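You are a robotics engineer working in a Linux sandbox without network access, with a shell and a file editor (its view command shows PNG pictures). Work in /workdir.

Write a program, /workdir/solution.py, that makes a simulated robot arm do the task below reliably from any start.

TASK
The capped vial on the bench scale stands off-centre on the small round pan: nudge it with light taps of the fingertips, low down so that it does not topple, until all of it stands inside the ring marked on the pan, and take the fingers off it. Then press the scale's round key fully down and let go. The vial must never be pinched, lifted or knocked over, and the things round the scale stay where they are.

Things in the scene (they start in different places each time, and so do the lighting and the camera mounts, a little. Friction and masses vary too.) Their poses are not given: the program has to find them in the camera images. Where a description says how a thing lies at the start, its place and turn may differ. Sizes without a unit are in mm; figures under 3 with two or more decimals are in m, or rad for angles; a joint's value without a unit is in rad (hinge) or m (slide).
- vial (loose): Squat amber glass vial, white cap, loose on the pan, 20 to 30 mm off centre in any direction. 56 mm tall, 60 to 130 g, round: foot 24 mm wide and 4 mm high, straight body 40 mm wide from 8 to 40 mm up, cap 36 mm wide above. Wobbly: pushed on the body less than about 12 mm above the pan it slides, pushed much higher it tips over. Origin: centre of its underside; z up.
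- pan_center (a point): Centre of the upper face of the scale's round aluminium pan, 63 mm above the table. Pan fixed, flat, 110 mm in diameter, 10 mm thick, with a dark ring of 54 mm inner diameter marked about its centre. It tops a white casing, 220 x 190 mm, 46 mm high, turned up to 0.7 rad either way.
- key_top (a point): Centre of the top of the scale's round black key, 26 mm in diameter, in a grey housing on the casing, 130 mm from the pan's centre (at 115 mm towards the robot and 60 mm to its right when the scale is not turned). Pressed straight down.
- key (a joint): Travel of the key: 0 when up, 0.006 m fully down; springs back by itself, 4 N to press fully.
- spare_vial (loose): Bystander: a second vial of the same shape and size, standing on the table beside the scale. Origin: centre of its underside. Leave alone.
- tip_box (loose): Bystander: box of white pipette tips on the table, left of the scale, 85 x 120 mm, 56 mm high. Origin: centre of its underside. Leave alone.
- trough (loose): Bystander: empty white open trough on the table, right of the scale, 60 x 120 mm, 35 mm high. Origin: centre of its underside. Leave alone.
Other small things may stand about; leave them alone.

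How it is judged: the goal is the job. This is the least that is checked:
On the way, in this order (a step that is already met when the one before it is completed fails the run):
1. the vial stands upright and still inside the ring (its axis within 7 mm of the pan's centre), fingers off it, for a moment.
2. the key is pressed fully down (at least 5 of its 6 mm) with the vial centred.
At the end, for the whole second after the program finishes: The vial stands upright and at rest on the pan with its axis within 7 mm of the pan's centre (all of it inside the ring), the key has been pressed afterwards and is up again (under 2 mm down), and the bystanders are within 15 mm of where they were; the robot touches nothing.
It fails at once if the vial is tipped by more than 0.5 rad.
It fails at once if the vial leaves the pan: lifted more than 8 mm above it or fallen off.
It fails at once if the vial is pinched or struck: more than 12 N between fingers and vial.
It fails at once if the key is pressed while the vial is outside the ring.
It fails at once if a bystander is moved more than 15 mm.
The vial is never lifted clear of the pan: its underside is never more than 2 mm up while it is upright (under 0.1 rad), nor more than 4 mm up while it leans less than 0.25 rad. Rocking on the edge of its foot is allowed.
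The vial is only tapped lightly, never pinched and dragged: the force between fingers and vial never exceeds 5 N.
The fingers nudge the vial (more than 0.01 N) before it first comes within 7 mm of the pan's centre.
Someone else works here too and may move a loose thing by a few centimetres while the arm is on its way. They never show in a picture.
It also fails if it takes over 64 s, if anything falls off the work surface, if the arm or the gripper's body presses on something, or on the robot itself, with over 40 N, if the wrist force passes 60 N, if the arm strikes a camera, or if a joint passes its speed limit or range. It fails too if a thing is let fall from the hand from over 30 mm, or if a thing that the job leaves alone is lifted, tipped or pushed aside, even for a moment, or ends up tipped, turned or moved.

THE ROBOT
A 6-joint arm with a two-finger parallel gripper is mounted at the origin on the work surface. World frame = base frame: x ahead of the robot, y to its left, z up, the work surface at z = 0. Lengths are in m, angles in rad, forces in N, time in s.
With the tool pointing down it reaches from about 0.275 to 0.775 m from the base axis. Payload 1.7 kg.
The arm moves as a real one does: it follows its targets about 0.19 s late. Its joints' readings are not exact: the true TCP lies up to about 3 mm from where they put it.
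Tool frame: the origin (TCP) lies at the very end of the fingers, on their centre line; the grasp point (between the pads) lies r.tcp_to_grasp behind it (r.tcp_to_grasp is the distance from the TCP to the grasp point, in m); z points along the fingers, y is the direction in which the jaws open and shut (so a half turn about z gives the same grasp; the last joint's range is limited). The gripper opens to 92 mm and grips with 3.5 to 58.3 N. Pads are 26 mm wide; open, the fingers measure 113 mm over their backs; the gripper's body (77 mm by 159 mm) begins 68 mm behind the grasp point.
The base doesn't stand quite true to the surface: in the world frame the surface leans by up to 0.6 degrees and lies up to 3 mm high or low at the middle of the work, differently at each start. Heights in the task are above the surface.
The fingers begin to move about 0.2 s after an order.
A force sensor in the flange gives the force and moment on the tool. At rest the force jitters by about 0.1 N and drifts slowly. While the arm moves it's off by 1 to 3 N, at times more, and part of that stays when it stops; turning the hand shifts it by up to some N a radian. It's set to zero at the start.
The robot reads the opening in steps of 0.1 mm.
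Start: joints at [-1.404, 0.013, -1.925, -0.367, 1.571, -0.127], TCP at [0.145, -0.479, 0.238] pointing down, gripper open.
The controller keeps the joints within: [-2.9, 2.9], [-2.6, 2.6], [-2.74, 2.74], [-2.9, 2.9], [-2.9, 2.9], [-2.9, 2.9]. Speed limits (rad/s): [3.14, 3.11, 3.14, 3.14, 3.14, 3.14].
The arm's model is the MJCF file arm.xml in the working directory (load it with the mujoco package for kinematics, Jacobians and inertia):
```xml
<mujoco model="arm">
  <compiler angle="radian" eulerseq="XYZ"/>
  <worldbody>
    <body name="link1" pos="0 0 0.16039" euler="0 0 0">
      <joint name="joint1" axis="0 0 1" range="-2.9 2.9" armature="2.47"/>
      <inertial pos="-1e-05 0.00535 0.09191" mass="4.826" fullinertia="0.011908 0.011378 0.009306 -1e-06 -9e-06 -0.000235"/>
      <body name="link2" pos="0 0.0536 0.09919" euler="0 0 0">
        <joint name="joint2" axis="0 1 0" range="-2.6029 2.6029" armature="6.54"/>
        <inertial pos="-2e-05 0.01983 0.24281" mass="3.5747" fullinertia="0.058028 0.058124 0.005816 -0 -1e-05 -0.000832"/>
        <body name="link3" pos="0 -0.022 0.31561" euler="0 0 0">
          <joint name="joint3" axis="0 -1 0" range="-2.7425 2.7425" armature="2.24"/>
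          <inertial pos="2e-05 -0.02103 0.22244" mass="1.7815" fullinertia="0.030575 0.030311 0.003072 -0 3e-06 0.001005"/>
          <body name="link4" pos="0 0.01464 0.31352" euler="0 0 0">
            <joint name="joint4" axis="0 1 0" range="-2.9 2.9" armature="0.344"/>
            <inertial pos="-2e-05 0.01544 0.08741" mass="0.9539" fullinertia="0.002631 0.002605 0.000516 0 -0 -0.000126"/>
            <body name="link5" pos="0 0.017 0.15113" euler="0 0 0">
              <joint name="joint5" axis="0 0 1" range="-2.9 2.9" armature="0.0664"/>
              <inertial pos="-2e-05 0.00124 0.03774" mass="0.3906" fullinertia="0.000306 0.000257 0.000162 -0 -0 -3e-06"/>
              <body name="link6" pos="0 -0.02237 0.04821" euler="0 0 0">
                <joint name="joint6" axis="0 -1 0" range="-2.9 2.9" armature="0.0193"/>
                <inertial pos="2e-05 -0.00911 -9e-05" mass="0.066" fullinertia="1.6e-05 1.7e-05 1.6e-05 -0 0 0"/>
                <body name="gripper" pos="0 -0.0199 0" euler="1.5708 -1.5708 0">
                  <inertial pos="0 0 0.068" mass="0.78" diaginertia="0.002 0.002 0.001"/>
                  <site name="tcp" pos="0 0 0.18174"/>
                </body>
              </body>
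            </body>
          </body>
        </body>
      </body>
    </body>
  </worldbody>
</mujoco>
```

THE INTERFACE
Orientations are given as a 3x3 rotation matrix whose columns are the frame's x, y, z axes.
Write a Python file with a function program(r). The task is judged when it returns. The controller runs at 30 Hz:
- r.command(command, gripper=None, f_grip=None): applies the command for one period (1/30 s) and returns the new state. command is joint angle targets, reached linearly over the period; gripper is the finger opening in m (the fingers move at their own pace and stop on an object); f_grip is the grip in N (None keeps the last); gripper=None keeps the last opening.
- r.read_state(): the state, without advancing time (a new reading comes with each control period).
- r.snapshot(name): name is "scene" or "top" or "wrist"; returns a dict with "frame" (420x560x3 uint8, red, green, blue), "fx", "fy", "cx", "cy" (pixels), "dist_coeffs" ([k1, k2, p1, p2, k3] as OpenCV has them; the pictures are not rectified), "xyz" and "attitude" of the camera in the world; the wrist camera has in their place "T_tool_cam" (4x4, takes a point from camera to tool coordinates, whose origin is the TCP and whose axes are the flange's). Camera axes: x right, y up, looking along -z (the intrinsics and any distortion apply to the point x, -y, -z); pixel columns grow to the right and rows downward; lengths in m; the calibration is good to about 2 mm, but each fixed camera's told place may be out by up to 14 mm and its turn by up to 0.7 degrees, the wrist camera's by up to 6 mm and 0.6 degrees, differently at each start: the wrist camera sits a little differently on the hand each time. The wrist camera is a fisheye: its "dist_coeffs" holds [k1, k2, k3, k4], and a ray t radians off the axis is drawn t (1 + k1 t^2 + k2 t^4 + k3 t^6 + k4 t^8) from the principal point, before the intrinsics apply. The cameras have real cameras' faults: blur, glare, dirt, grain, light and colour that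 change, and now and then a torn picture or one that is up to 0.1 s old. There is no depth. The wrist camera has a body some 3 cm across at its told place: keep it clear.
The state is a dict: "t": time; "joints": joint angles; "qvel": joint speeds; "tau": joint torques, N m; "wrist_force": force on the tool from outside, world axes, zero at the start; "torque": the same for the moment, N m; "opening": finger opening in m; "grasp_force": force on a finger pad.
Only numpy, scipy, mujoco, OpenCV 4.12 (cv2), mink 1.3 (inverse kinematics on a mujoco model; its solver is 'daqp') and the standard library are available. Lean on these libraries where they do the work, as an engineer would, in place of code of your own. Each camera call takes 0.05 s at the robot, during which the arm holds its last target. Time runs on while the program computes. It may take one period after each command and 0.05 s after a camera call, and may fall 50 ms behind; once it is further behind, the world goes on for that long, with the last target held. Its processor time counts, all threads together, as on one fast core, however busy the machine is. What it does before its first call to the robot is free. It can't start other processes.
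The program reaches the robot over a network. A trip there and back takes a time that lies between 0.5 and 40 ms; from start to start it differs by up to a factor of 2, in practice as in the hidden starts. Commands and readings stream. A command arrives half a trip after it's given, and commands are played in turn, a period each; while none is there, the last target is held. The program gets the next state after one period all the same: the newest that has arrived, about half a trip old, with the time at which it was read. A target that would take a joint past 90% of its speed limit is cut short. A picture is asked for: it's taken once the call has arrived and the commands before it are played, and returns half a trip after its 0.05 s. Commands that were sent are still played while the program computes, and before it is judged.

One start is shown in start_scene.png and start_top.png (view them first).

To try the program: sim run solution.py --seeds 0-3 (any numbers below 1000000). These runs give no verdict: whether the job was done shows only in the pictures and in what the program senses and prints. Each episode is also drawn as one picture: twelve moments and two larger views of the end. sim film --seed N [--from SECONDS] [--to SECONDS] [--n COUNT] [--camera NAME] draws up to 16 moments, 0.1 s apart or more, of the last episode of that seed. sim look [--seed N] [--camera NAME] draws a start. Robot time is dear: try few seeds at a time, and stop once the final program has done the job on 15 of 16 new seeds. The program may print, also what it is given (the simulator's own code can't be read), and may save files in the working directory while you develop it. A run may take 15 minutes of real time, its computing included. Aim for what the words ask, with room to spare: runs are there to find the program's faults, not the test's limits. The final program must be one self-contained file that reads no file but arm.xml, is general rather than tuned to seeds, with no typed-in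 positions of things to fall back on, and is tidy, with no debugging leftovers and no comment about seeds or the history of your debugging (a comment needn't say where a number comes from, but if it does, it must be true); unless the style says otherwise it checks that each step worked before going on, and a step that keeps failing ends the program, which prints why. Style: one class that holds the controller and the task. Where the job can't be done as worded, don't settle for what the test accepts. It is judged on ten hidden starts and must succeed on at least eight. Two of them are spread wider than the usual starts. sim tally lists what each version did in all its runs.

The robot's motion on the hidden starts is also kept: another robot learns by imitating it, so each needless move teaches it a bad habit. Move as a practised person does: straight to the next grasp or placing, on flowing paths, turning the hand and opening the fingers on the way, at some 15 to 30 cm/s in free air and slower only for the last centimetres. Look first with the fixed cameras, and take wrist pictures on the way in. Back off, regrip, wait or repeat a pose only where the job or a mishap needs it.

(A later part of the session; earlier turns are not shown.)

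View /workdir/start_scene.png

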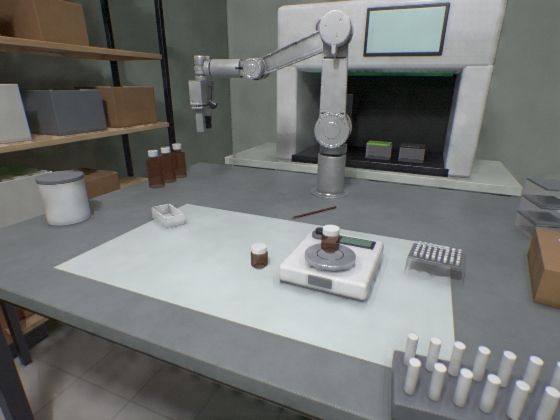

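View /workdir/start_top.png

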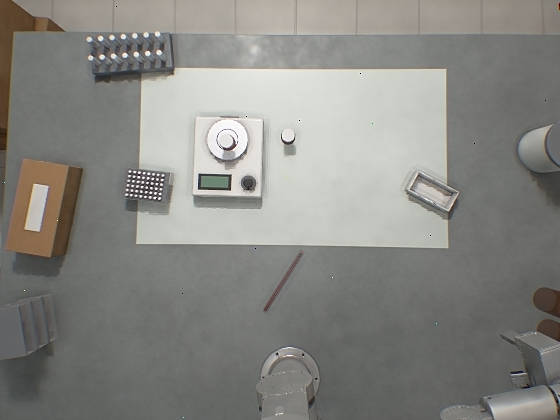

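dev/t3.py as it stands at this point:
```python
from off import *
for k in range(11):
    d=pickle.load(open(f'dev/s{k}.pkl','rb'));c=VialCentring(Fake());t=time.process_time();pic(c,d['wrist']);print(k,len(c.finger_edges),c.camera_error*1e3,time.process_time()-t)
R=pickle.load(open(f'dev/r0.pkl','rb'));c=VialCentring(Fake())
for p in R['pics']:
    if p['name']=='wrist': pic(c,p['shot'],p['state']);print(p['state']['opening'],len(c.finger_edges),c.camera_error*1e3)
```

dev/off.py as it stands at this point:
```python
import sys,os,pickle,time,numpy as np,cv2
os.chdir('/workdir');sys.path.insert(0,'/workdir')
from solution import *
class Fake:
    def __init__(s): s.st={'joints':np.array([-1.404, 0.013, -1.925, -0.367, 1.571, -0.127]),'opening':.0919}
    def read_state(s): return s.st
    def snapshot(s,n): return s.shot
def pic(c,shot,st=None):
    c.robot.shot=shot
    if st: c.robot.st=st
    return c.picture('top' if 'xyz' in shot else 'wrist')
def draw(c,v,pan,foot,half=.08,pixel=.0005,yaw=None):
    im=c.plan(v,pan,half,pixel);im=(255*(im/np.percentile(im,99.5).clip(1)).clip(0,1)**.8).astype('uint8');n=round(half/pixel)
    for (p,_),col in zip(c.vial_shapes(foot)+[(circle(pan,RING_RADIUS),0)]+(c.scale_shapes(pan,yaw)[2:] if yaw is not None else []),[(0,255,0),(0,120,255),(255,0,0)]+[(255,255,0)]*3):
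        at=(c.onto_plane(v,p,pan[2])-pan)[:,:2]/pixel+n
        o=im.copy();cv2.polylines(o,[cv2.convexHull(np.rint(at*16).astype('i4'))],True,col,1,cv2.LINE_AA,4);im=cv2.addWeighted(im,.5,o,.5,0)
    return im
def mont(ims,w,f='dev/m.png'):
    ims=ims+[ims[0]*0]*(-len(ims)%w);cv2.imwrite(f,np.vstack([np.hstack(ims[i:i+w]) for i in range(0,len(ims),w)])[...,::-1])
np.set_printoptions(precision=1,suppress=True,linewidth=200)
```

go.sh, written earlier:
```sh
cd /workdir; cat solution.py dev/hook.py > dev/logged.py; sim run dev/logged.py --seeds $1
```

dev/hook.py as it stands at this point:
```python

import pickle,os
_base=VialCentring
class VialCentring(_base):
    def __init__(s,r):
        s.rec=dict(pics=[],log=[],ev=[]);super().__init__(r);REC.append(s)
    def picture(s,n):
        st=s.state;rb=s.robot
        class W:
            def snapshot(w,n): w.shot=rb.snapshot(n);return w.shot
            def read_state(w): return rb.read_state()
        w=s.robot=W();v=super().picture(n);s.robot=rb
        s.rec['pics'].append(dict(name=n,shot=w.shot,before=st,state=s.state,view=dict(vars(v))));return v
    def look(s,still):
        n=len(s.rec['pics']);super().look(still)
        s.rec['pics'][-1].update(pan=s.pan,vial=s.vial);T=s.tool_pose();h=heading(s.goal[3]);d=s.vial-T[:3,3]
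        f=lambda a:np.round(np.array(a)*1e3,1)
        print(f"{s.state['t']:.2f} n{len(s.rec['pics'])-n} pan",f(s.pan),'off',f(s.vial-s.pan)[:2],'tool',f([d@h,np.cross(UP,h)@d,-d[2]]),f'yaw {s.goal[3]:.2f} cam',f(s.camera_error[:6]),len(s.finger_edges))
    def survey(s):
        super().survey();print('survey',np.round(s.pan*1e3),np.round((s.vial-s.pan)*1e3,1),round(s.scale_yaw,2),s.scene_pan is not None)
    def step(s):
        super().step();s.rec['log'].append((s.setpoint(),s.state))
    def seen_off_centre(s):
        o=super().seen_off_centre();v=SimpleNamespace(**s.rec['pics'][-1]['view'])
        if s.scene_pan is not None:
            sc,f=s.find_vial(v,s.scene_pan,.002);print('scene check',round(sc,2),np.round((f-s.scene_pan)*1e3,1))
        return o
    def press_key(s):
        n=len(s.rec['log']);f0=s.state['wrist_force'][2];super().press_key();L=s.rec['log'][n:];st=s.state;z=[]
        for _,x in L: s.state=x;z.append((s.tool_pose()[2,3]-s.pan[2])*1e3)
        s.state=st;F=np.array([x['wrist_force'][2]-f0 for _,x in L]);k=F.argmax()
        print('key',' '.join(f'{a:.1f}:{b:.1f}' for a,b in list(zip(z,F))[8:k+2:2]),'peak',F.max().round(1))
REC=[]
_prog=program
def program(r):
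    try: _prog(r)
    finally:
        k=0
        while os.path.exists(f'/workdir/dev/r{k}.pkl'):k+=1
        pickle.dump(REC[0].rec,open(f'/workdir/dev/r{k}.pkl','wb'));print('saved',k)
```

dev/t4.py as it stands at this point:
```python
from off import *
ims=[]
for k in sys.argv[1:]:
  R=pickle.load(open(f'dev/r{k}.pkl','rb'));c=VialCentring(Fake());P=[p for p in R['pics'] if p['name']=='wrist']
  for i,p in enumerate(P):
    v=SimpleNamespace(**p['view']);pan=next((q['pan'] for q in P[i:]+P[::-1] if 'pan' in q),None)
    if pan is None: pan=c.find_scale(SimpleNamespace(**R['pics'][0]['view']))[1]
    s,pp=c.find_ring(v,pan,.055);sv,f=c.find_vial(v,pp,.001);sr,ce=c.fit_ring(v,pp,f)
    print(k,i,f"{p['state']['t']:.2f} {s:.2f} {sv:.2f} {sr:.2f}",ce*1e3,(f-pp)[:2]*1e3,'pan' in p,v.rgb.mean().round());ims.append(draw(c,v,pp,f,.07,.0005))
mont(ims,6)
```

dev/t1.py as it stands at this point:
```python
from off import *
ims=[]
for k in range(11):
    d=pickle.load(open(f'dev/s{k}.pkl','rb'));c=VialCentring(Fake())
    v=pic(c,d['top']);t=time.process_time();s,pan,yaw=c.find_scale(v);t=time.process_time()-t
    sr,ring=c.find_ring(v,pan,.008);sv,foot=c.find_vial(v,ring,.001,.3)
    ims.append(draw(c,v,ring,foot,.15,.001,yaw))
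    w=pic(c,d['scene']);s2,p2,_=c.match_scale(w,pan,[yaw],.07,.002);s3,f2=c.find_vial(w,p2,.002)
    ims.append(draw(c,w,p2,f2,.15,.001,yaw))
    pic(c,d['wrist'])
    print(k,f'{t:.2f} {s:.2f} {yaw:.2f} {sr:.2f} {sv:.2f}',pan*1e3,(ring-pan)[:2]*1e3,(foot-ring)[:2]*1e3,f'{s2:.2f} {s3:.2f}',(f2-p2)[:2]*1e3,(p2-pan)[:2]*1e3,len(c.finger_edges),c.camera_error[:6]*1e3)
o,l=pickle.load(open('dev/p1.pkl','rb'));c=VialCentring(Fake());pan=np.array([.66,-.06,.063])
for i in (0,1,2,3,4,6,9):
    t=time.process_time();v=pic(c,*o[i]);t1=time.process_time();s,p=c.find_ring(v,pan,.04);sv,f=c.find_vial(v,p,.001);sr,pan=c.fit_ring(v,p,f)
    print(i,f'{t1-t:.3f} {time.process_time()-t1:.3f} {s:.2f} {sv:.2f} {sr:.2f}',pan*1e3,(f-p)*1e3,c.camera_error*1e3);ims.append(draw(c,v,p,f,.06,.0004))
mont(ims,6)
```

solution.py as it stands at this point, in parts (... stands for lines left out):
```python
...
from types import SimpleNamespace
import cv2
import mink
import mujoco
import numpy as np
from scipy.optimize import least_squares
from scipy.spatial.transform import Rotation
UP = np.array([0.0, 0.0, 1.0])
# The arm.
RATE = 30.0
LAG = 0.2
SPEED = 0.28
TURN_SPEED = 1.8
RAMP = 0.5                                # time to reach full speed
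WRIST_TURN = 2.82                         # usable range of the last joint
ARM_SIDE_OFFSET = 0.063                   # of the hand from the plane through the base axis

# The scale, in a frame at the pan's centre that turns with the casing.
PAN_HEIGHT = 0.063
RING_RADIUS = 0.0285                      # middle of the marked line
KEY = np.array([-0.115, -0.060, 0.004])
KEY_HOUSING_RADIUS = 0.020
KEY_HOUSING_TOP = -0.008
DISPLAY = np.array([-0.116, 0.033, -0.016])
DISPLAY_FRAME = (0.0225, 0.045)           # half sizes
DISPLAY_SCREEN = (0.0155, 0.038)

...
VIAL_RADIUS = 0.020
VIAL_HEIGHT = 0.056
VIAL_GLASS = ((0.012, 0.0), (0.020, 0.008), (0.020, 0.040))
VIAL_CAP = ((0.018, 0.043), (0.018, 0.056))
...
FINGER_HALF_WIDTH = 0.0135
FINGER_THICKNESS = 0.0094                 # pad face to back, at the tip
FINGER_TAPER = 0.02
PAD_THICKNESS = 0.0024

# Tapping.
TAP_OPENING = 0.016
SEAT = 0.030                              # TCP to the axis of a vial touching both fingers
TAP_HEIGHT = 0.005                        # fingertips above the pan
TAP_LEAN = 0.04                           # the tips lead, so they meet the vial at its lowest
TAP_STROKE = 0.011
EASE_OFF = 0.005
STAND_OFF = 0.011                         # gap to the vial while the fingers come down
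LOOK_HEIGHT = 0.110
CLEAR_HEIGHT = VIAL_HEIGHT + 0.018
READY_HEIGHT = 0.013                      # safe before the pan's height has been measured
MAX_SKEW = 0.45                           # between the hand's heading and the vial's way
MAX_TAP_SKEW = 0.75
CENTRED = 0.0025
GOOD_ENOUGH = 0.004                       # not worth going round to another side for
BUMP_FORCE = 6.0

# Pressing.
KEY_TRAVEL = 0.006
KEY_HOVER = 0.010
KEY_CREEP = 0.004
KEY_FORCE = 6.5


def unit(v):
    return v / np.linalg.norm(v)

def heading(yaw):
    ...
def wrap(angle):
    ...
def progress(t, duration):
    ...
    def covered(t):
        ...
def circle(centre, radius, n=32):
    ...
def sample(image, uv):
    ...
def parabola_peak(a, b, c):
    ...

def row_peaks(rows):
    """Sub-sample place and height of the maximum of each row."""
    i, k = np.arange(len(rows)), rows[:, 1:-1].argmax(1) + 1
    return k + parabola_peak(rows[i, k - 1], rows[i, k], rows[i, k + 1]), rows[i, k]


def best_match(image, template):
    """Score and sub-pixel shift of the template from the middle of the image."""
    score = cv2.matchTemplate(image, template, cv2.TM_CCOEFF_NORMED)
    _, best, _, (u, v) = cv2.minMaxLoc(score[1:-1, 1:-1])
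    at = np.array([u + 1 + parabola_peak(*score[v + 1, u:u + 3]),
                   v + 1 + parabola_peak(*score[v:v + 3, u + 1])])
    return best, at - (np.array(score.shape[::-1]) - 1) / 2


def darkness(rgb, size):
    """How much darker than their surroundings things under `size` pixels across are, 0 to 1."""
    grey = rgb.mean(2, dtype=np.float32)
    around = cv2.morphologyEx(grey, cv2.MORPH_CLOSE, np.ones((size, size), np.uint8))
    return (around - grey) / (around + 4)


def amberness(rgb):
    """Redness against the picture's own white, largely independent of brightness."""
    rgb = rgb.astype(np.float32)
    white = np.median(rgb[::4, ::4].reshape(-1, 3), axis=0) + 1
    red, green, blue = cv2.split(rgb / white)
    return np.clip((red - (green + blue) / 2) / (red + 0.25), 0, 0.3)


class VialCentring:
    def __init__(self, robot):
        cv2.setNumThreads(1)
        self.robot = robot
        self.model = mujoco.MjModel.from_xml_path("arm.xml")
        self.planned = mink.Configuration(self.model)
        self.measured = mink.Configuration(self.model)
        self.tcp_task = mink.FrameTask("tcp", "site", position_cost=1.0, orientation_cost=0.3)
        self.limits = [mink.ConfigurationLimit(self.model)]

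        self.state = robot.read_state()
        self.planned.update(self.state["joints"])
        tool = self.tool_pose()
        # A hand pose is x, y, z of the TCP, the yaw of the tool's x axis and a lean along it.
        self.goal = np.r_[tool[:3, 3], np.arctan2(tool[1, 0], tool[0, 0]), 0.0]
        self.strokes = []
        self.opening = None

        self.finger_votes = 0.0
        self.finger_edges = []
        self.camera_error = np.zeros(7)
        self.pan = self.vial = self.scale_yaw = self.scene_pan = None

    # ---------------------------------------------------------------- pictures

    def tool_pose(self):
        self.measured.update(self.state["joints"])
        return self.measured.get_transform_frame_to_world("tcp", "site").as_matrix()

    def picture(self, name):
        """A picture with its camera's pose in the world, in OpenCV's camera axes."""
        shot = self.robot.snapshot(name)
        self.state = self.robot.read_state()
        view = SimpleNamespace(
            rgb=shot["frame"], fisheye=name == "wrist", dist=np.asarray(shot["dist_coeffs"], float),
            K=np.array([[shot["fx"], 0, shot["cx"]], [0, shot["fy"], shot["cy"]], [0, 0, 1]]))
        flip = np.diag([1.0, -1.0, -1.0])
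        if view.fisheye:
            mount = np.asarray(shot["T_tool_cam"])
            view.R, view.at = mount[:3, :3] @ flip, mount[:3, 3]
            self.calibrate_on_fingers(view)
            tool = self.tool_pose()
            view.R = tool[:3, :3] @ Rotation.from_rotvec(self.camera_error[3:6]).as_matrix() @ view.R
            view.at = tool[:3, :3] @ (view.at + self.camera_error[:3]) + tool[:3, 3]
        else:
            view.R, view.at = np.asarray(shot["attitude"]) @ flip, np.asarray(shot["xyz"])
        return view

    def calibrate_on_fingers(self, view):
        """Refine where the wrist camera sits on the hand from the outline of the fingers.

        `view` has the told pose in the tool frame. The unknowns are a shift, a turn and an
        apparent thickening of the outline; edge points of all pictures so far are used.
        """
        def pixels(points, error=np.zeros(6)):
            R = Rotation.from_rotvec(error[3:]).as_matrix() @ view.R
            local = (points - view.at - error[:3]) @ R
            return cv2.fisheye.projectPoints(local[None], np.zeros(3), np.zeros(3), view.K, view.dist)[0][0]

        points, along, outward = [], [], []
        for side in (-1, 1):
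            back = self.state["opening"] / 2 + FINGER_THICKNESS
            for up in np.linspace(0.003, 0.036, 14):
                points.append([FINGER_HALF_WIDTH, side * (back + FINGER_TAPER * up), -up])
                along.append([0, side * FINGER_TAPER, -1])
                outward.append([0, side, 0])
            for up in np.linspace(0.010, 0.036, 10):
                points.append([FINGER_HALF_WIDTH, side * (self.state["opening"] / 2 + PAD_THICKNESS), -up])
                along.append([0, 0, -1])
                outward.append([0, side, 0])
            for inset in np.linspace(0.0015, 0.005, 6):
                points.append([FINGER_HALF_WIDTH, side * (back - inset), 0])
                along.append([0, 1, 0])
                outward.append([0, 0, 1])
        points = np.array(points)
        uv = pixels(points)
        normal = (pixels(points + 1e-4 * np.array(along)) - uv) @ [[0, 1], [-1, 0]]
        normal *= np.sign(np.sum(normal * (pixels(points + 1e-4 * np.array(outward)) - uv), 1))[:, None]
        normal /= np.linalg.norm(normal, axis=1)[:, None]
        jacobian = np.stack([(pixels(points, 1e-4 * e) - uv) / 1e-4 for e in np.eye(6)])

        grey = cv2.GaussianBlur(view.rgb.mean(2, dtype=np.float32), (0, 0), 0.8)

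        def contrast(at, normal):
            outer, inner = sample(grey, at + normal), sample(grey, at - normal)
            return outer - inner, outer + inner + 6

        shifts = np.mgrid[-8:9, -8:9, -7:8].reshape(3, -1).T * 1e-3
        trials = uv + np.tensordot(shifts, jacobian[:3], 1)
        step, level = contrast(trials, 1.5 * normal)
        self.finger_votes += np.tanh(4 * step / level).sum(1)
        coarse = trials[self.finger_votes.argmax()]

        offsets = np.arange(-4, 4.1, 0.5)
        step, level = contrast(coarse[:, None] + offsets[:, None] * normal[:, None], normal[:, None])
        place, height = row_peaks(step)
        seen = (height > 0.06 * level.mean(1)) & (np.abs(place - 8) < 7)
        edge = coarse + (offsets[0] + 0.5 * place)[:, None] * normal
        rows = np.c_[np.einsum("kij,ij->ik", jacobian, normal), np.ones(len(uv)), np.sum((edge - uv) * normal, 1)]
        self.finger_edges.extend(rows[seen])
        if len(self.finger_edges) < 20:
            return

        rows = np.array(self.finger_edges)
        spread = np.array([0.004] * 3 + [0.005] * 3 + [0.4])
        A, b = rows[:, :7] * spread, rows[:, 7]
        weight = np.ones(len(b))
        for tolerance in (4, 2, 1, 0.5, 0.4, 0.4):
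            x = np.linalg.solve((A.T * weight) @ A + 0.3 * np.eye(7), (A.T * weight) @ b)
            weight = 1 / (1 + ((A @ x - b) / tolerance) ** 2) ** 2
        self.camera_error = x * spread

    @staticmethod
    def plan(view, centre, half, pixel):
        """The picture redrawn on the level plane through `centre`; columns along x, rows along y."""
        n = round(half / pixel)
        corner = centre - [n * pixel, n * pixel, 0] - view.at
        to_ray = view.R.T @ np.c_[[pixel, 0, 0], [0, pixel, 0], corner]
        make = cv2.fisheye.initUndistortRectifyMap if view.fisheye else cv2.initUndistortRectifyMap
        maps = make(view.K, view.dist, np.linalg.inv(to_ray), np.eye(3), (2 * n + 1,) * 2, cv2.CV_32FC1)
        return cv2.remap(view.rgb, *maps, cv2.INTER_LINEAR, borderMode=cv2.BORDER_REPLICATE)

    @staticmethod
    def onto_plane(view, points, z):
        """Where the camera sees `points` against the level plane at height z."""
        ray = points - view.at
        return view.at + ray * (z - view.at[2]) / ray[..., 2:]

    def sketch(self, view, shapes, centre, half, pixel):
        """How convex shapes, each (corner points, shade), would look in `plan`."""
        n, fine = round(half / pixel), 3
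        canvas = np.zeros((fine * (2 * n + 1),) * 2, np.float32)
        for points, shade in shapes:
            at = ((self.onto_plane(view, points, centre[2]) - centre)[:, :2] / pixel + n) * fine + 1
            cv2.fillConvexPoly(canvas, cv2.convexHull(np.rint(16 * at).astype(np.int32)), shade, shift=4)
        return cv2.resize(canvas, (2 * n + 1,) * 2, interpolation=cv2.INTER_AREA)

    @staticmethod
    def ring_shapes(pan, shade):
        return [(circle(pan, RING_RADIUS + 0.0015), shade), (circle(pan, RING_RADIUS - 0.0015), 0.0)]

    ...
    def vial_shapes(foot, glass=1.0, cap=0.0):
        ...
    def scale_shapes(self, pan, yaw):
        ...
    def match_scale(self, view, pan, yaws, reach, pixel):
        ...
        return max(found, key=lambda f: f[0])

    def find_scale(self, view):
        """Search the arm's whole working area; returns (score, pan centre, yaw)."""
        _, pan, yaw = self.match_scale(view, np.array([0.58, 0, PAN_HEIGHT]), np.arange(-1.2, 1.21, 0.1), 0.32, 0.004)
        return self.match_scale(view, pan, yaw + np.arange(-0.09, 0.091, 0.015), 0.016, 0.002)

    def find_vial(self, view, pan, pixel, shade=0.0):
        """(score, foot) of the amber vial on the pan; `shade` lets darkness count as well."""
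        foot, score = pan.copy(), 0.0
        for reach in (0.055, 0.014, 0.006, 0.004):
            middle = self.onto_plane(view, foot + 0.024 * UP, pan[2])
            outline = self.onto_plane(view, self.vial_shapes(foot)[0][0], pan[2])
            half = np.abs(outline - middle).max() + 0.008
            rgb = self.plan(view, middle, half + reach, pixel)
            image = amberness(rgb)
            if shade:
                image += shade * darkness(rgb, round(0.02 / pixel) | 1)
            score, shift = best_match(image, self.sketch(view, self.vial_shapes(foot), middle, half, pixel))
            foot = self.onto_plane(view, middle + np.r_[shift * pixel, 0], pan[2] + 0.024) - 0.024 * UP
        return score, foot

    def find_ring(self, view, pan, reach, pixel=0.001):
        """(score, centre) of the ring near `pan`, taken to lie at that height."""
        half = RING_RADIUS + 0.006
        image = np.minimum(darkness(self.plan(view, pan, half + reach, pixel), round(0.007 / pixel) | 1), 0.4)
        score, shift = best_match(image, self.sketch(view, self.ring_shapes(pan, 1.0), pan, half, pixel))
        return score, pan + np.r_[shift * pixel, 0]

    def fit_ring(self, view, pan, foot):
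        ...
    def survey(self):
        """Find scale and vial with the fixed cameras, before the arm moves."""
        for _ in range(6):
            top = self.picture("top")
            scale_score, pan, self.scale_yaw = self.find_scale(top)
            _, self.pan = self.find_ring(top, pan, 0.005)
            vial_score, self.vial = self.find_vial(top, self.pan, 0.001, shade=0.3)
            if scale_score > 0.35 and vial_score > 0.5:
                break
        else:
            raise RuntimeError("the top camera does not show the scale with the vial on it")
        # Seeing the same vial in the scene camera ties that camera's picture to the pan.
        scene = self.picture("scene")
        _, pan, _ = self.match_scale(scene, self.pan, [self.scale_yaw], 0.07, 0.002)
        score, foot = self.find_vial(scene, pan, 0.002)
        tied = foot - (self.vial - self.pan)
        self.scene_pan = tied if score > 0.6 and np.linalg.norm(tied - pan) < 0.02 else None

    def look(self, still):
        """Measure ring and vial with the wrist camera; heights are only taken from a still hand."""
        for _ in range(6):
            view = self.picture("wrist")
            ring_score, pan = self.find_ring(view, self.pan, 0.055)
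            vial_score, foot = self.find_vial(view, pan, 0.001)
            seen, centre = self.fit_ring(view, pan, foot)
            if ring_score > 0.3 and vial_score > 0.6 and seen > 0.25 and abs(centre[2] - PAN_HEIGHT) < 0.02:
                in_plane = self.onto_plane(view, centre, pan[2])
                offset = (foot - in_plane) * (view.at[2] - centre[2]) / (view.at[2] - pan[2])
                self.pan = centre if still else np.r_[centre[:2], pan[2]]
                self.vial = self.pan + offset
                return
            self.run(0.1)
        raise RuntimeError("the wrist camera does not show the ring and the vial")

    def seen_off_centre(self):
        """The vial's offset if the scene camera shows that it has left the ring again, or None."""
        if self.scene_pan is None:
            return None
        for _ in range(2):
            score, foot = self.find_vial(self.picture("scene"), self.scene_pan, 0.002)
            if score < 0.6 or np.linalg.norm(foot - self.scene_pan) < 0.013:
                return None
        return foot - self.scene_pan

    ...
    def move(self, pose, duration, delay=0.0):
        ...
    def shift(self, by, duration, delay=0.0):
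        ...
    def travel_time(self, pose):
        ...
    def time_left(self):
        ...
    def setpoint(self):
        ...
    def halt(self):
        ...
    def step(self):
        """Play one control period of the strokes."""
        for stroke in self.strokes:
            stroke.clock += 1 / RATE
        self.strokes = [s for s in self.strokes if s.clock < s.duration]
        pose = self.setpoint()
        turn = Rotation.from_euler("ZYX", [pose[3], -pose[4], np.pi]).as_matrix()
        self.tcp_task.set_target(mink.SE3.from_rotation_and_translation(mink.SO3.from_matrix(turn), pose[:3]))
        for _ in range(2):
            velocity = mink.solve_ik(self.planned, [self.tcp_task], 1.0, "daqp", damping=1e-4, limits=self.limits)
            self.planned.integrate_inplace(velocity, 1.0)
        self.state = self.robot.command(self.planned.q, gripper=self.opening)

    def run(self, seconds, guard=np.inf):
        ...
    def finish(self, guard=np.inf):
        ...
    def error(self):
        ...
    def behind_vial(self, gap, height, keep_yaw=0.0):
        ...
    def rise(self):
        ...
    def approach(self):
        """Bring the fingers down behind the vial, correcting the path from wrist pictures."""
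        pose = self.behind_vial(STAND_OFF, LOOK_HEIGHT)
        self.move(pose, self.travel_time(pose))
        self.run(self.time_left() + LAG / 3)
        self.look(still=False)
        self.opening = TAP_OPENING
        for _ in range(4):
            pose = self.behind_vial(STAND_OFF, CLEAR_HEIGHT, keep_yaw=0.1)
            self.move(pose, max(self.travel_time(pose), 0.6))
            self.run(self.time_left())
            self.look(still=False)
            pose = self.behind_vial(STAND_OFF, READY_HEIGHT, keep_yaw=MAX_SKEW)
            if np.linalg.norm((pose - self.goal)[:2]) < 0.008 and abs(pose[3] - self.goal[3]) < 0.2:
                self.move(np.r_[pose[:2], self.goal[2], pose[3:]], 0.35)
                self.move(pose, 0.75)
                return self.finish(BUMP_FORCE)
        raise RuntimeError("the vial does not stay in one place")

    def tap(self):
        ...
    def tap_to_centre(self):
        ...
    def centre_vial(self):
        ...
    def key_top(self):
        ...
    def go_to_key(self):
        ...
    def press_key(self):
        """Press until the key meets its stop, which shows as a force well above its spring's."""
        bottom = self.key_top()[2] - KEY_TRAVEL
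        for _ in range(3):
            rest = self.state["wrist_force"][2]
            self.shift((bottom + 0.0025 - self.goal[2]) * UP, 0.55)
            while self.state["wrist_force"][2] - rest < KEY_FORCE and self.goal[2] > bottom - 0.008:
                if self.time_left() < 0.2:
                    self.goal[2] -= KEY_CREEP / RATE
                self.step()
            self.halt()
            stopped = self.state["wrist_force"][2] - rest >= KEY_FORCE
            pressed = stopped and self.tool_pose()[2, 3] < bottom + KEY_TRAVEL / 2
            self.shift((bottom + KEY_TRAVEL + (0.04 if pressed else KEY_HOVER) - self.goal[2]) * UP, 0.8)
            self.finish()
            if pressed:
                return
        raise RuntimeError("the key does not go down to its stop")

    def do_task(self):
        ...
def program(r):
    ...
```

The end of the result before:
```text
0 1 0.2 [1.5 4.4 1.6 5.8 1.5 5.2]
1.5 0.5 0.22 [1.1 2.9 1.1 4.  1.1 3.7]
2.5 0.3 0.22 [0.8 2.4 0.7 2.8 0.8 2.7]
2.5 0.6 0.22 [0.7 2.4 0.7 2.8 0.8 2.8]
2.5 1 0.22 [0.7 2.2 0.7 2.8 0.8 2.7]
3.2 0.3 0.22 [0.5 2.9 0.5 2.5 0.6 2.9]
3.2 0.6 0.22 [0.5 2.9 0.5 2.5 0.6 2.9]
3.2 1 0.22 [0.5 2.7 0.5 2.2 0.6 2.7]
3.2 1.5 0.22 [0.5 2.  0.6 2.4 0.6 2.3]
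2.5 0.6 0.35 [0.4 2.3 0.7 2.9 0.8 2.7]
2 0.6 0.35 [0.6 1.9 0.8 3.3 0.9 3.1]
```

```bash
cd /workdir; python - <<'E'
s=open('solution.py').read()
def rep(a,b):
    global s
    assert a in s,a
    s=s.replace(a,b)
rep('''                image += shade * darkness(rgb, round(0.02 / pixel) | 1)
''','''                image += shade * self.dark_on_pan(rgb, (pan - middle)[:2], pixel)
''')
rep('''    def find_vial(''','''    @staticmethod
    def dark_on_pan(rgb, pan, pixel):
        """Darkness of a plan with the pan's rim and ring wiped out; `pan` counts from its middle."""
        dark = darkness(rgb, round(0.02 / pixel) | 1)
        centre = pan / pixel + len(dark) // 2
        spoke = np.dstack(np.indices(dark.shape)[::-1]) - centre
        radius = np.linalg.norm(spoke, axis=2) * pixel + 1e-9
        inside, outside = (sample(dark, centre + spoke * ((RING_RADIUS + side) / radius)[..., None])
                           for side in (-0.004, 0.004))
        dark = np.where(np.abs(radius - RING_RADIUS) < 0.004, np.minimum(inside, outside), dark)
        return dark * (radius < PAN_RADIUS - 0.004)

    def find_vial(''')
rep("RING_RADIUS = 0.0285 ","PAN_RADIUS = 0.055\nRING_RADIUS = 0.0285 ")
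rep("vial_score, foot = self.find_vial(view, pan, 0.001)","vial_score, foot = self.find_vial(view, pan, 0.001, shade=0.5)")
rep("np.mgrid[-8:9, -8:9, -7:8]","np.mgrid[-8:9, -8:9, -7:8:2]")
rep('''        trials = uv + np.tensordot(shifts, jacobian[:3], 1)
        step, level = contrast(trials, 1.5 * normal)''','''        trials = (uv + np.tensordot(shifts, jacobian[:3], 1)).astype(np.float32)
        step, level = contrast(trials, 1.5 * normal.astype(np.float32))''')
rep('''        weight = np.ones(len(b))
        for tolerance in (4, 2, 1, 0.5, 0.4, 0.4):
            x = np.linalg.solve((A.T * weight) @ A + 0.3 * np.eye(7), (A.T * weight) @ b)
            weight = 1 / (1 + ((A @ x - b) / tolerance) ** 2) ** 2
''','''        x = np.r_[shifts[self.finger_votes.argmax()], np.zeros(4)] / spread
        for tolerance in (3, 2, 1, 0.7, 0.5, 0.5):
            weighted = A.T / (1 + ((A @ x - b) / tolerance) ** 2) ** 2
            x = np.linalg.solve(weighted @ A + 0.3 * np.eye(7), weighted @ b)
''')
rep('''            self.calibrate_on_fingers(view)
''','''            fingers_still = abs(self.state["opening"] - self.opening) < 0.0003
            if fingers_still and len(self.finger_edges) < 150:
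                self.calibrate_on_fingers(view)
''')
rep("self.opening = None\n",'self.opening = self.state["opening"]\n        self.turning = np.zeros(6)\n        self.turning_met = np.zeros(6)\n')
rep('''        for _ in range(2):
            velocity''','''        before = self.planned.q
        for _ in range(2):
            velocity''')
rep('''        self.state = self.robot.command(self.planned.q, gripper=self.opening)
''','''        # A joint that reverses sticks until its servo has made up the friction: lead it for that time.
        self.turning = np.clip(self.turning + (self.planned.q - before) / REVERSAL, -1, 1)
        lead = STICTION * (self.turning - self.turning_met)
        self.turning_met += (self.turning - self.turning_met) / (STICTION_TIME * RATE)
        self.state = self.robot.command(self.planned.q + lead, gripper=self.opening)
''')
rep("ARM_SIDE_OFFSET =","""STICTION = np.array([3.2, 3.2, 2.3, 2.2, 0, 0]) * 1e-3    # target error that friction holds
STICTION_TIME = 0.24
REVERSAL = 0.0012                         # joint travel that counts as a change of direction
ARM_SIDE_OFFSET =""")
rep("TAP_HEIGHT = 0.005  ","TAP_HEIGHT = 0.0075 ");rep("READY_HEIGHT = 0.013","READY_HEIGHT = 0.015")
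rep("EASE_OFF = 0.005","EASE_OFF = 0.004")
rep("max(self.travel_time(pose), 0.6)","max(self.travel_time(pose), 0.7)")
rep("-0.060, 0.004]","-0.060, 0.0025]");rep("KEY_CREEP = 0.004","KEY_CREEP = 0.005")
rep("bottom + 0.0025 -","bottom + 0.003 -")
rep("self.tool_pose()[2, 3] < bottom + KEY_TRAVEL / 2","self.tool_pose()[2, 3] < bottom + 0.0045")
rep('''        self.scene_pan = tied if score > 0.6 and np.linalg.norm(tied - pan) < 0.02 else None
''','''        self.scene_pan = tied if score > 0.6 and np.linalg.norm(tied - pan) < 0.02 else None
        self.picture("wrist")  # the open fingers calibrate the wrist camera
''')
rep("< 0.02:\n                in_plane","< 0.02:\n                in_plane")
rep("vial_score > 0.6 and seen","vial_score > 0.55 and seen")
open('solution.py','w').write(s)
h=open('dev/hook.py').read()
h=h.replace('''    def seen_off''','''    def tap(s):
        n=len(s.rec['log']);f0=s.state['wrist_force'];ok=super().tap();st=s.state;z=[];F=[]
        for _,x in s.rec['log'][n:]: s.state=x;z.append((s.tool_pose()[2,3]-s.pan[2])*1e3);F.append(np.linalg.norm(x['wrist_force']-f0))
        s.state=st;print(f'   tap {ok} z {min(z):.1f}..{max(z[-18:]):.1f} F {max(F):.1f}');return ok
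    def seen_off''').replace("""print('key',' '.join(f'{a:.1f}:{b:.1f}' for a,b in list(zip(z,F))[8:k+2:2]),'peak',F.max().round(1))""","""print(f'key stop {min(z):.1f} peak {F.max():.1f} t {k/30:.1f}',' '.join(f'{a:.1f}:{b:.1f}' for a,b in list(zip(z,F))[14:k-2:3]))""")
open('dev/hook.py','w').write(h)
E
cd dev; sed -i "s/c.find_vial(v,pp,.001)/c.find_vial(v,pp,.001,.5)/; s/if p\['name'\]=='wrist'\]/if p['name']=='wrist' and p['state']['t']>2]/" t4.py; python t4.py 1 2; python t1.py | head -11| cut -c1-90;python t3.py | head -3; sh go.sh 1,7
```

```text
1 0 3.12 0.59 0.85 0.64 [630.4   4.3  61.6] [-11.7  -1.8] True 43.0
1 1 3.81 0.53 0.88 0.62 [629.6   3.6  58.6] [-11.5  -1.9] True 41.0
1 2 4.83 0.52 0.91 0.62 [630.4   1.8  62.9] [-11.9  -2. ] True 40.0
1 3 6.21 0.48 0.90 0.59 [630.3   1.6  63.6] [-4.8 -3.3] True 38.0
1 4 7.29 0.45 0.83 0.54 [630.2   1.   63.7] [ 1.1 -0.8] True 28.0
2 0 3.83 0.59 0.67 0.65 [707.7 112.4  64.5] [ 2.  12.4] True 46.0
2 1 4.49 0.59 0.82 0.63 [705.9 110.3  62.9] [ 2.3 12.5] True 44.0
2 2 5.49 0.50 0.77 0.61 [706.9 109.   66.8] [ 2.  12.4] False 47.0
2 3 5.66 0.52 0.80 0.62 [706.3 109.3  66.6] [ 2.1 12.4] True 47.0
2 4 7.49 0.61 0.83 0.64 [706.9 110.9  69.4] [0.3 7.5] False 43.0
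2 5 7.66 0.63 0.85 0.63 [706.  109.9  66.5] [0.5 7.4] False 61.0
2 6 7.83 0.64 0.86 0.63 [706.3 109.9  66.9] [0.5 7.4] True 44.0
2 7 8.49 0.56 0.85 0.61 [705.7 109.6  63.3] [0.5 7.3] False 44.0
2 8 8.66 0.60 0.86 0.62 [706.9 109.2  67.5] [0.6 7.7] True 44.0
2 9 9.66 0.49 0.72 0.59 [706.5 109.5  67.5] [0.4 7.6] True 47.0
2 10 11.03 0.42 0.58 0.54 [706.2 110.3  68. ] [-1.2 -0.9] False 20.0
2 11 11.19 0.44 0.81 0.55 [706.1 109.8  67.3] [-0.9 -0.8] True 47.0
0 0.05 0.71 -0.68 0.54 0.87 [660.4 -73.3  63. ] [0.  0.3] [ 1.2 16.2] 0.56 0.92 [ 3. 15.] 
1 0.08 0.56 0.12 0.63 0.84 [630.5  -9.5  63. ] [0.2 0.9] [-11.5  -1.4] 0.52 0.94 [-16.2   
2 0.08 0.69 -0.60 0.47 0.88 [648.6 -51.6  63. ] [-0.6  1.4] [ 7.2 -8.6] 0.43 0.81 [  5.4 -
3 0.07 0.63 0.63 0.49 0.73 [534.6  25.8  63. ] [-1.  -0.4] [ 5.2 15.9] 0.51 0.92 [-2.1 11.
4 0.07 0.63 -0.57 0.55 0.83 [686.3   3.1  63. ] [ 0.4 -0.2] [-23.5   2.9] 0.46 0.81 [-23.7
5 0.06 0.77 -0.17 0.54 0.90 [ 686.8 -120.9   63. ] [-0.2  0.6] [  3.4 -25.8] 0.49 0.79 [  
6 0.06 0.56 -0.38 0.52 0.86 [706.9 107.7  63. ] [0.1 1.4] [ 2.9 12.3] 0.45 0.94 [-0.   9.1
7 0.07 0.63 -0.31 0.46 0.79 [665.  -60.9  63. ] [-1.1  1.5] [-21.   -6.3] 0.54 0.90 [-23.2
8 0.07 0.70 0.42 0.76 0.74 [561.5 117.7  63. ] [-0.3 -0.9] [ -3.1 -11.1] 0.53 0.88 [-13.  
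9 0.07 0.74 -0.50 0.46 0.85 [624.4 -90.9  63. ] [-0.2  1.2] [13.6 -2.4] 0.49 0.80 [13.1  0
10 0.05 0.63 0.39 0.51 0.82 [650.2  64.3  63. ] [-0.5  0.3] [-7.9  2.4] 0.60 0.93 [-11.8  
0 60 [   2.1   -3.2    0.6   -3.9    3.7    3.3 -129.2] 0.011360856999999891
1 60 [-1.5 -1.2  1.7 -0.2  3.4  1.5 32.7] 0.010363538000000005
2 60 [  -2.    -1.2   -5.8   -2.1    3.2    3.5 -196.8] 0.009664883999999985
seed 1: ran (6.98 s)
  peaks (forces smoothed over 0.04 s; joint_speed as a share of its limit): {'wrist_N': 0.67, 'joint_speed': 0.3}
  printed:
    survey [534.  25.  63.] [ 5.2 15.9 -0. ] 0.63 True
    3.96 n5 pan [546.3   9.   63. ] off [ 5.3 17.3] tool [ 51.3  16.9 110. ] yaw -1.88 cam [-0.6  2.3 -0.3 -3.3 10.7 -1.2] 189
    Stopped: the wrist camera does not show the ring and the vial.
    saved 3
seed 7: ran (13.57 s)
  peaks (forces smoothed over 0.04 s; joint_speed as a share of its limit): {'wrist_N': 17.52, 'joint_speed': 0.41}
  printed:
    survey [707. 109.  63.] [ 2.9 12.3 -0. ] -0.38 True
    3.88 n1 pan [706.9 111.8  63. ] off [ 2.1 12.3] tool [ 37.   -0.4 112. ] yaw -1.81 cam [-1.6  1.1  0.2  1.7  8.4  5. ] 110
    4.65 n1 pan [705.9 109.7  63. ] off [ 2.3 12.4] tool [42.7  0.8 75. ] yaw -1.81 cam [-1.5  1.3 -0.3  2.8 10.8  5.5] 170
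    5.65 n1 pan [706.3 109.6  67.5] off [ 2.  12.1] tool [41.7  0.6 11.2] yaw -1.81 cam [-1.5  1.3 -0.3  2.8 10.8  5.5] 170
       tap True z 7.4..8.7 F 1.7
    7.02 n1 pan [705.8 109.9  66.9] off [0.9 5.6] tool [34.3 -0.4  8.2] yaw -1.81 cam [-1.5  1.3 -0.3  2.8 10.8  5.5] 170
       tap True z 6.6..8.7 F 1.3
    8.08 n1 pan [705.8 109.9  66.8] off [-0.6 -0.6] tool [34.5 -0.4  7.7] yaw -1.81 cam [-1.5  1.3 -0.3  2.8 10.8  5.5] 170
    scene check 0.93 [ 0.3 -0.4 -0. ]
    key stop -3.1 peak 14.0 t 1.3 4.6:1.2 0.8:2.4 -0.9:3.6 -1.5:3.8 -1.9:3.8 -2.5:4.4 -3.0:7.9 -3.1:13.2
    saved 4
seed 1 drawn, picture: /workdir/pics/film_17_1.png
seed 7 drawn, picture: /workdir/pics/film_17_7.png
2 run
```

```bash
cd /workdir/dev; python t4.py 3; python -c "
from off import *
R=pickle.load(open('dev/r3.pkl','rb'));P=[p['shot']['frame'] for p in R['pics'] if p['name']=='wrist']
print([p.reshape(-1,3).mean(0) for p in P])
m=cv2.imread('dev/m.png')
x=np.hstack([(255*(P[i]/P[i].max())**.5).astype('u1') for i in (0,1,7)])[...,::-1]
cv2.imwrite('dev/m.png',np.vstack([m[:,:1680],x]))"
```

View /workdir/dev/m.png

```text
3 0 3.29 0.38 0.31 0.28 [547.2  10.7  65. ] [ 9.6 23.5] False 2.0
3 1 3.46 0.29 0.24 0.20 [546.3   9.1  57. ] [11. 25.] False 2.0
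3 2 3.62 0.30 0.27 0.26 [546.2   9.1  59.3] [ 9.7 23.1] False 2.0
3 3 3.79 0.35 0.23 0.34 [546.2   9.1  62.6] [ 9.3 22.8] False 3.0
3 4 3.96 0.54 0.71 0.60 [546.3   9.   61.8] [ 5.2 17.1] True 14.0
3 5 4.72 0.41 0.43 0.53 [547.    8.2  60.3] [ 5.  17.2] False 7.0
3 6 4.89 0.38 0.28 0.39 [546.9   9.1  66. ] [ 23.  -47.5] False 3.0
3 7 5.07 0.34 0.23 0.31 [546.3   9.1  63.4] [ 6.1 24. ] False 2.0
3 8 5.23 0.33 0.27 0.28 [546.4   9.1  64.8] [ 4.7 27.8] False 2.0
3 9 5.40 0.41 0.20 0.49 [546.3   9.1  63.7] [ 4.9 21.4] False 5.0
3 10 5.57 0.31 0.27 0.28 [546.3   9.   64.4] [ 5.3 26.3] False 2.0
[array([1.8, 2.3, 2.7]), array([1.7, 3. , 2.6]), array([1.7, 2.9, 2.5]), array([1.7, 2.9, 2.5]), array([2.1, 3.5, 3.1]), array([12.3, 14.9, 14.3]), array([5.7, 7.7, 7.2]), array([2.3, 3.8, 3.4]), array([1.4, 2.7, 2.3]), array([1.4, 2.7, 2.3]), array([3.5, 5.3, 4.8]), array([1.4, 2.7, 2.3])]
```

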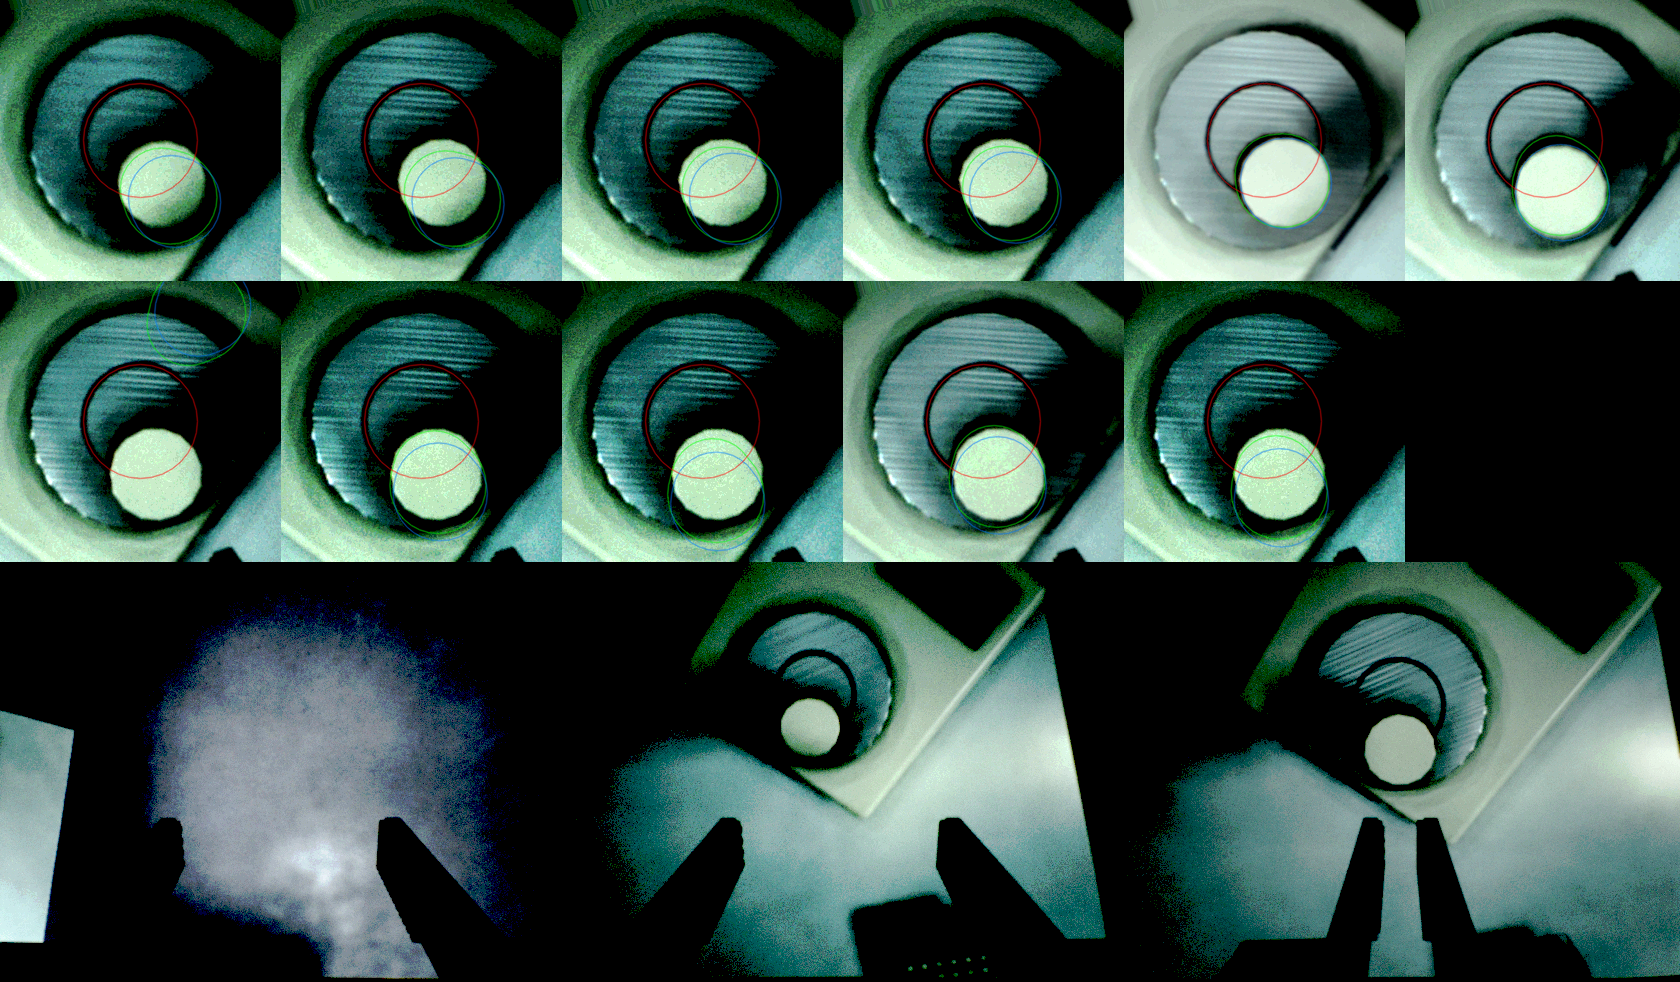

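```bash
cd /workdir; cp solution.py dev/v1.py; python - <<'E'
s=open('solution.py').read()
a=s.index('    @staticmethod\n    def dark_on_pan');b=s.index('    def find_ring')
s=s[:a]+'''    def find_vial(self, view, pan, pixel):
        """(score, foot) of the vial on the pan, by the directions of its edges.

        The glass is darker and redder than both the pan and the cap; the cap is mostly
        brighter than the pan. The ring and what lies round the pan count for less.
        """
        foot, score = pan.copy(), 0.0
        for reach in (0.045, 0.016, 0.006, 0.004):
            middle = self.onto_plane(view, foot + 0.03 * UP, pan[2])
            shapes = self.vial_shapes(foot, glass=-0.7, cap=0.3)
            half = max(np.abs(self.onto_plane(view, p, pan[2]) - middle).max() for p, _ in shapes) + 4 * pixel
            rgb = self.plan(view, middle, half + reach, pixel)
            edges = slopes(np.log(rgb.mean(2, dtype=np.float32) + 3) - 3 * amberness(rgb))
            edges /= np.hypot(*cv2.split(edges))[..., None] + 0.06
            ring = self.sketch(view, self.ring_shapes(pan, 0.6, 0.003), middle, half + reach, pixel)
            edges *= 1 - ring[..., None]
            template = slopes(self.sketch(view, shapes, middle, half, pixel))
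            template /= np.hypot(*cv2.split(template)).sum()
            score, shift = best_match(edges, template, cv2.TM_CCORR)
            foot = self.onto_plane(view, middle + np.r_[shift * pixel, 0], pan[2] + 0.03) - 0.03 * UP
        return score, foot

'''+s[b:]
s=s.replace('''def best_match(image, template):''','def best_match(image, template, method=cv2.TM_CCOEFF_NORMED):').replace("template, cv2.TM_CCOEFF_NORMED)\n    _,","template, method)\n    _,")
s=s.replace('''def darkness(''','''def slopes(image):
    """Change per pixel along the columns and the rows, as two channels."""
    return cv2.merge([cv2.Sobel(image, cv2.CV_32F, dx, 1 - dx, scale=1 / 8) for dx in (1, 0)])


def darkness(''')
s=s.replace('''def ring_shapes(pan, shade):
        return [(circle(pan, RING_RADIUS + 0.0015), shade), (circle(pan, RING_RADIUS - 0.0015), 0.0)]''','''def ring_shapes(pan, shade, half_width=0.0015):
        return [(circle(pan, RING_RADIUS + half_width), shade), (circle(pan, RING_RADIUS - half_width), 0.0)]''')
s=s.replace(", shade=0.5)",")").replace("self.pan, 0.001, shade=0.3)","self.pan, 0.0015)").replace("PAN_RADIUS = 0.055\n","")
open('solution.py','w').write(s)
E
cd dev; sed -i "s/,.001,.5)/,.001)/" t4.py; sed -i "s/ring,.001,.3)/ring,.0015)/" t1.py; python t1.py | cut -c1-130;python t4.py 0 1 2 3 4
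```

```text
0 0.06 0.71 -0.68 0.54 0.69 [660.4 -73.3  63. ] [0.  0.3] [ 1.7 15.8] 0.56 0.56 [ 0.9 12.9] [-38.5 -13.8] 60 [ 2.1 -3.2  0.6 -3.9 
1 0.07 0.56 0.12 0.63 0.63 [630.5  -9.5  63. ] [0.2 0.9] [-11.8  -1.5] 0.52 0.67 [-15.    1.7] [16.8 15. ] 60 [-1.5 -1.2  1.7 -0.2
2 0.06 0.69 -0.60 0.47 0.67 [648.6 -51.6  63. ] [-0.6  1.4] [ 7.4 -8.7] 0.43 0.56 [  7.2 -13.4] [-26.9 -19.2] 60 [-2.  -1.2 -5.8 -
3 0.07 0.63 0.63 0.49 0.63 [534.6  25.8  63. ] [-1.  -0.4] [ 5.2 15.9] 0.51 0.63 [-0.4 12.3] [ 38.1 -12.2] 29 [ 0.8  2.5  0.1 -3.2
4 0.07 0.63 -0.57 0.55 0.68 [686.3   3.1  63. ] [ 0.4 -0.2] [-23.3   2.9] 0.46 0.58 [-21.4   7.1] [ 0.2 11.5] 60 [ 3.3 -1.8 -2.1  
5 0.07 0.77 -0.17 0.54 0.71 [ 686.8 -120.9   63. ] [-0.2  0.6] [  3.6 -25.9] 0.49 0.60 [  2.8 -25.8] [ 5.4 -1.9] 60 [-1.  -3.7  3.
6 0.06 0.56 -0.38 0.52 0.56 [706.9 107.7  63. ] [0.1 1.4] [ 4.3 12.8] 0.45 0.69 [ 1.2 10.2] [-21.2   8.3] 60 [-1.2  0.7  0.4 -0.3 
7 0.07 0.63 -0.31 0.46 0.65 [665.  -60.9  63. ] [-1.1  1.5] [-20.5  -6.7] 0.54 0.56 [-21.1  -5.3] [ -4.3 -13. ] 40 [-5.4 -2.4 -3.2
8 0.06 0.70 0.42 0.76 0.55 [561.5 117.7  63. ] [-0.3 -0.9] [ -3.1 -11.4] 0.53 0.68 [ -9.  -12.7] [27.5 11.7] 26 [ 4.8 -3.8 -0.1 -0
9 0.07 0.74 -0.50 0.46 0.70 [624.4 -90.9  63. ] [-0.2  1.2] [13.9 -2.7] 0.49 0.56 [12.5 -1. ] [0.6 8.2] 60 [ 2.4  2.3 -4.1 -3.6  2
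10 0.07 0.63 0.39 0.51 0.61 [650.2  64.3  63. ] [-0.5  0.3] [-7.9  2.9] 0.60 0.62 [-11.    3.9] [-10.   -0.4] 60 [-0.9 -3.6  0.4  
0 0.000 0.030 0.53 0.61 0.68 [651.5 -68.9  66.5] [ 0.5 16.4 -0. ] [0. 0. 0. 0. 0. 0. 0.]
1 0.013 0.029 0.57 0.56 0.67 [653.6 -72.7  64.9] [ 0.1 16.5  0. ] [   2.2   -3.4    1.4   -1.8    2.5    0.1 -139.1]
2 0.000 0.030 0.60 0.55 0.68 [653.6 -72.7  65.2] [ 0.2 16.7  0. ] [   2.2   -3.4    1.4   -1.8    2.5    0.1 -139.1]
3 0.000 0.027 0.64 0.53 0.62 [653.6 -73.   64.7] [ 0.1 16.   0. ] [   2.2   -3.4    1.4   -1.8    2.5    0.1 -139.1]
4 0.000 0.029 0.61 0.51 0.61 [653.5 -73.1  64.9] [ 0.1 15.9  0. ] [   2.2   -3.4    1.4   -1.8    2.5    0.1 -139.1]
6 0.000 0.025 0.61 0.23 0.00 [653.5 -73.1  64.9] [ 4.8 -0.4  0. ] [   2.2   -3.4    1.4   -1.8    2.5    0.1 -139.1]
9 0.000 0.029 0.54 0.64 0.58 [652.9 -71.1  64.8] [ 0.1 15.4  0. ] [   2.2   -3.4    1.4   -1.8    2.5    0.1 -139.1]
0 0 3.25 0.49 0.57 0.68 [652.  -75.4  73.9] [ 0.5 17.1] True 156.0
0 1 3.92 0.46 0.54 0.68 [650.7 -76.6  72.8] [ 0.1 17. ] True 109.0
0 2 4.91 0.56 0.55 0.66 [653.3 -73.2  65.9] [ 0.4 16. ] True 115.0
0 3 6.24 0.56 0.57 0.62 [653.  -73.1  65.6] [0.4 8.9] True 108.0
0 4 7.24 0.54 0.57 0.61 [652.9 -73.2  65.6] [0.8 7.3] True 97.0
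0 5 8.24 0.53 0.58 0.57 [652.9 -73.2  65.6] [0. 1.] True 115.0
1 0 3.12 0.59 0.68 0.63 [630.4   4.3  61.6] [-11.7  -2.1] True 43.0
1 1 3.81 0.53 0.70 0.62 [629.6   3.6  58.6] [-11.5  -2. ] True 41.0
1 2 4.83 0.52 0.78 0.62 [630.4   1.8  62.9] [-11.7  -2.1] True 40.0
1 3 6.21 0.48 0.78 0.58 [630.3   1.6  63.7] [-4.6 -3.3] True 38.0
1 4 7.29 0.45 0.80 0.54 [630.2   1.   63.7] [ 1.3 -0.8] True 28.0
2 0 3.83 0.59 0.46 0.65 [707.7 112.4  64.5] [ 2.1 12.4] True 46.0
2 1 4.49 0.59 0.56 0.63 [705.9 110.3  62.9] [ 2.4 12.5] True 44.0
2 2 5.49 0.50 0.59 0.62 [706.9 109.   66.8] [ 2.2 12.1] False 47.0
2 3 5.66 0.52 0.58 0.62 [706.3 109.3  66.5] [ 2.2 12.2] True 47.0
2 4 7.49 0.61 0.62 0.64 [706.9 110.9  69.4] [0.4 7.4] False 43.0
2 5 7.66 0.63 0.63 0.63 [706.  109.9  66.5] [0.6 7.4] False 61.0
2 6 7.83 0.64 0.65 0.63 [706.3 109.9  66.9] [0.6 7.4] True 44.0
2 7 8.49 0.56 0.59 0.61 [705.7 109.6  63.3] [0.5 7.4] False 44.0
2 8 8.66 0.60 0.60 0.62 [706.9 109.2  67.5] [0.6 7.7] True 44.0
2 9 9.66 0.49 0.63 0.59 [706.5 109.5  67.5] [0.6 7.5] True 47.0
2 10 11.03 0.42 0.57 0.53 [706.2 110.3  68. ] [-0.8 -1. ] False 20.0
2 11 11.19 0.44 0.62 0.56 [706.1 109.8  67.3] [-0.7 -0.8] True 47.0
3 0 3.29 0.38 0.38 0.28 [547.2  10.7  65. ] [ 5.7 17.7] False 2.0
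3 1 3.46 0.29 0.40 0.23 [546.5   9.8  65. ] [ 5.5 17.3] False 2.0
3 2 3.62 0.30 0.35 0.27 [546.4   9.5  65.1] [ 5.9 17.6] False 2.0
3 3 3.79 0.35 0.35 0.35 [546.2   9.1  63.3] [ 6.1 18.1] False 3.0
3 4 3.96 0.54 0.74 0.60 [546.3   9.   61.8] [ 5.1 17. ] True 14.0
3 5 4.72 0.41 0.54 0.53 [547.    8.2  60.3] [ 4.6 17.1] False 7.0
3 6 4.89 0.38 0.32 0.39 [546.8   9.   65.6] [ 5.3 18.7] False 3.0
3 7 5.07 0.34 0.30 0.31 [546.3   9.1  63.4] [ 5.2 19.2] False 2.0
3 8 5.23 0.33 0.30 0.28 [546.4   9.1  64.7] [ 5.2 19.2] False 2.0
3 9 5.40 0.41 0.40 0.49 [546.3   9.1  63.5] [ 5.  18.1] False 5.0
3 10 5.57 0.31 0.28 0.28 [546.3   9.   64.3] [ 5.2 19.3] False 2.0
4 0 3.88 0.59 0.48 0.66 [706.9 111.8  65.9] [ 2.4 12.7] True 48.0
4 1 4.65 0.58 0.56 0.64 [705.9 109.7  65.2] [ 2.5 12.8] True 39.0
4 2 5.65 0.53 0.57 0.62 [706.3 109.6  67.4] [ 2.3 12.4] True 47.0
4 3 7.02 0.47 0.58 0.59 [705.8 109.9  66.9] [1.1 5.4] True 48.0
4 4 8.08 0.45 0.61 0.56 [705.8 109.9  66.8] [-0.5 -0.7] True 48.0
```

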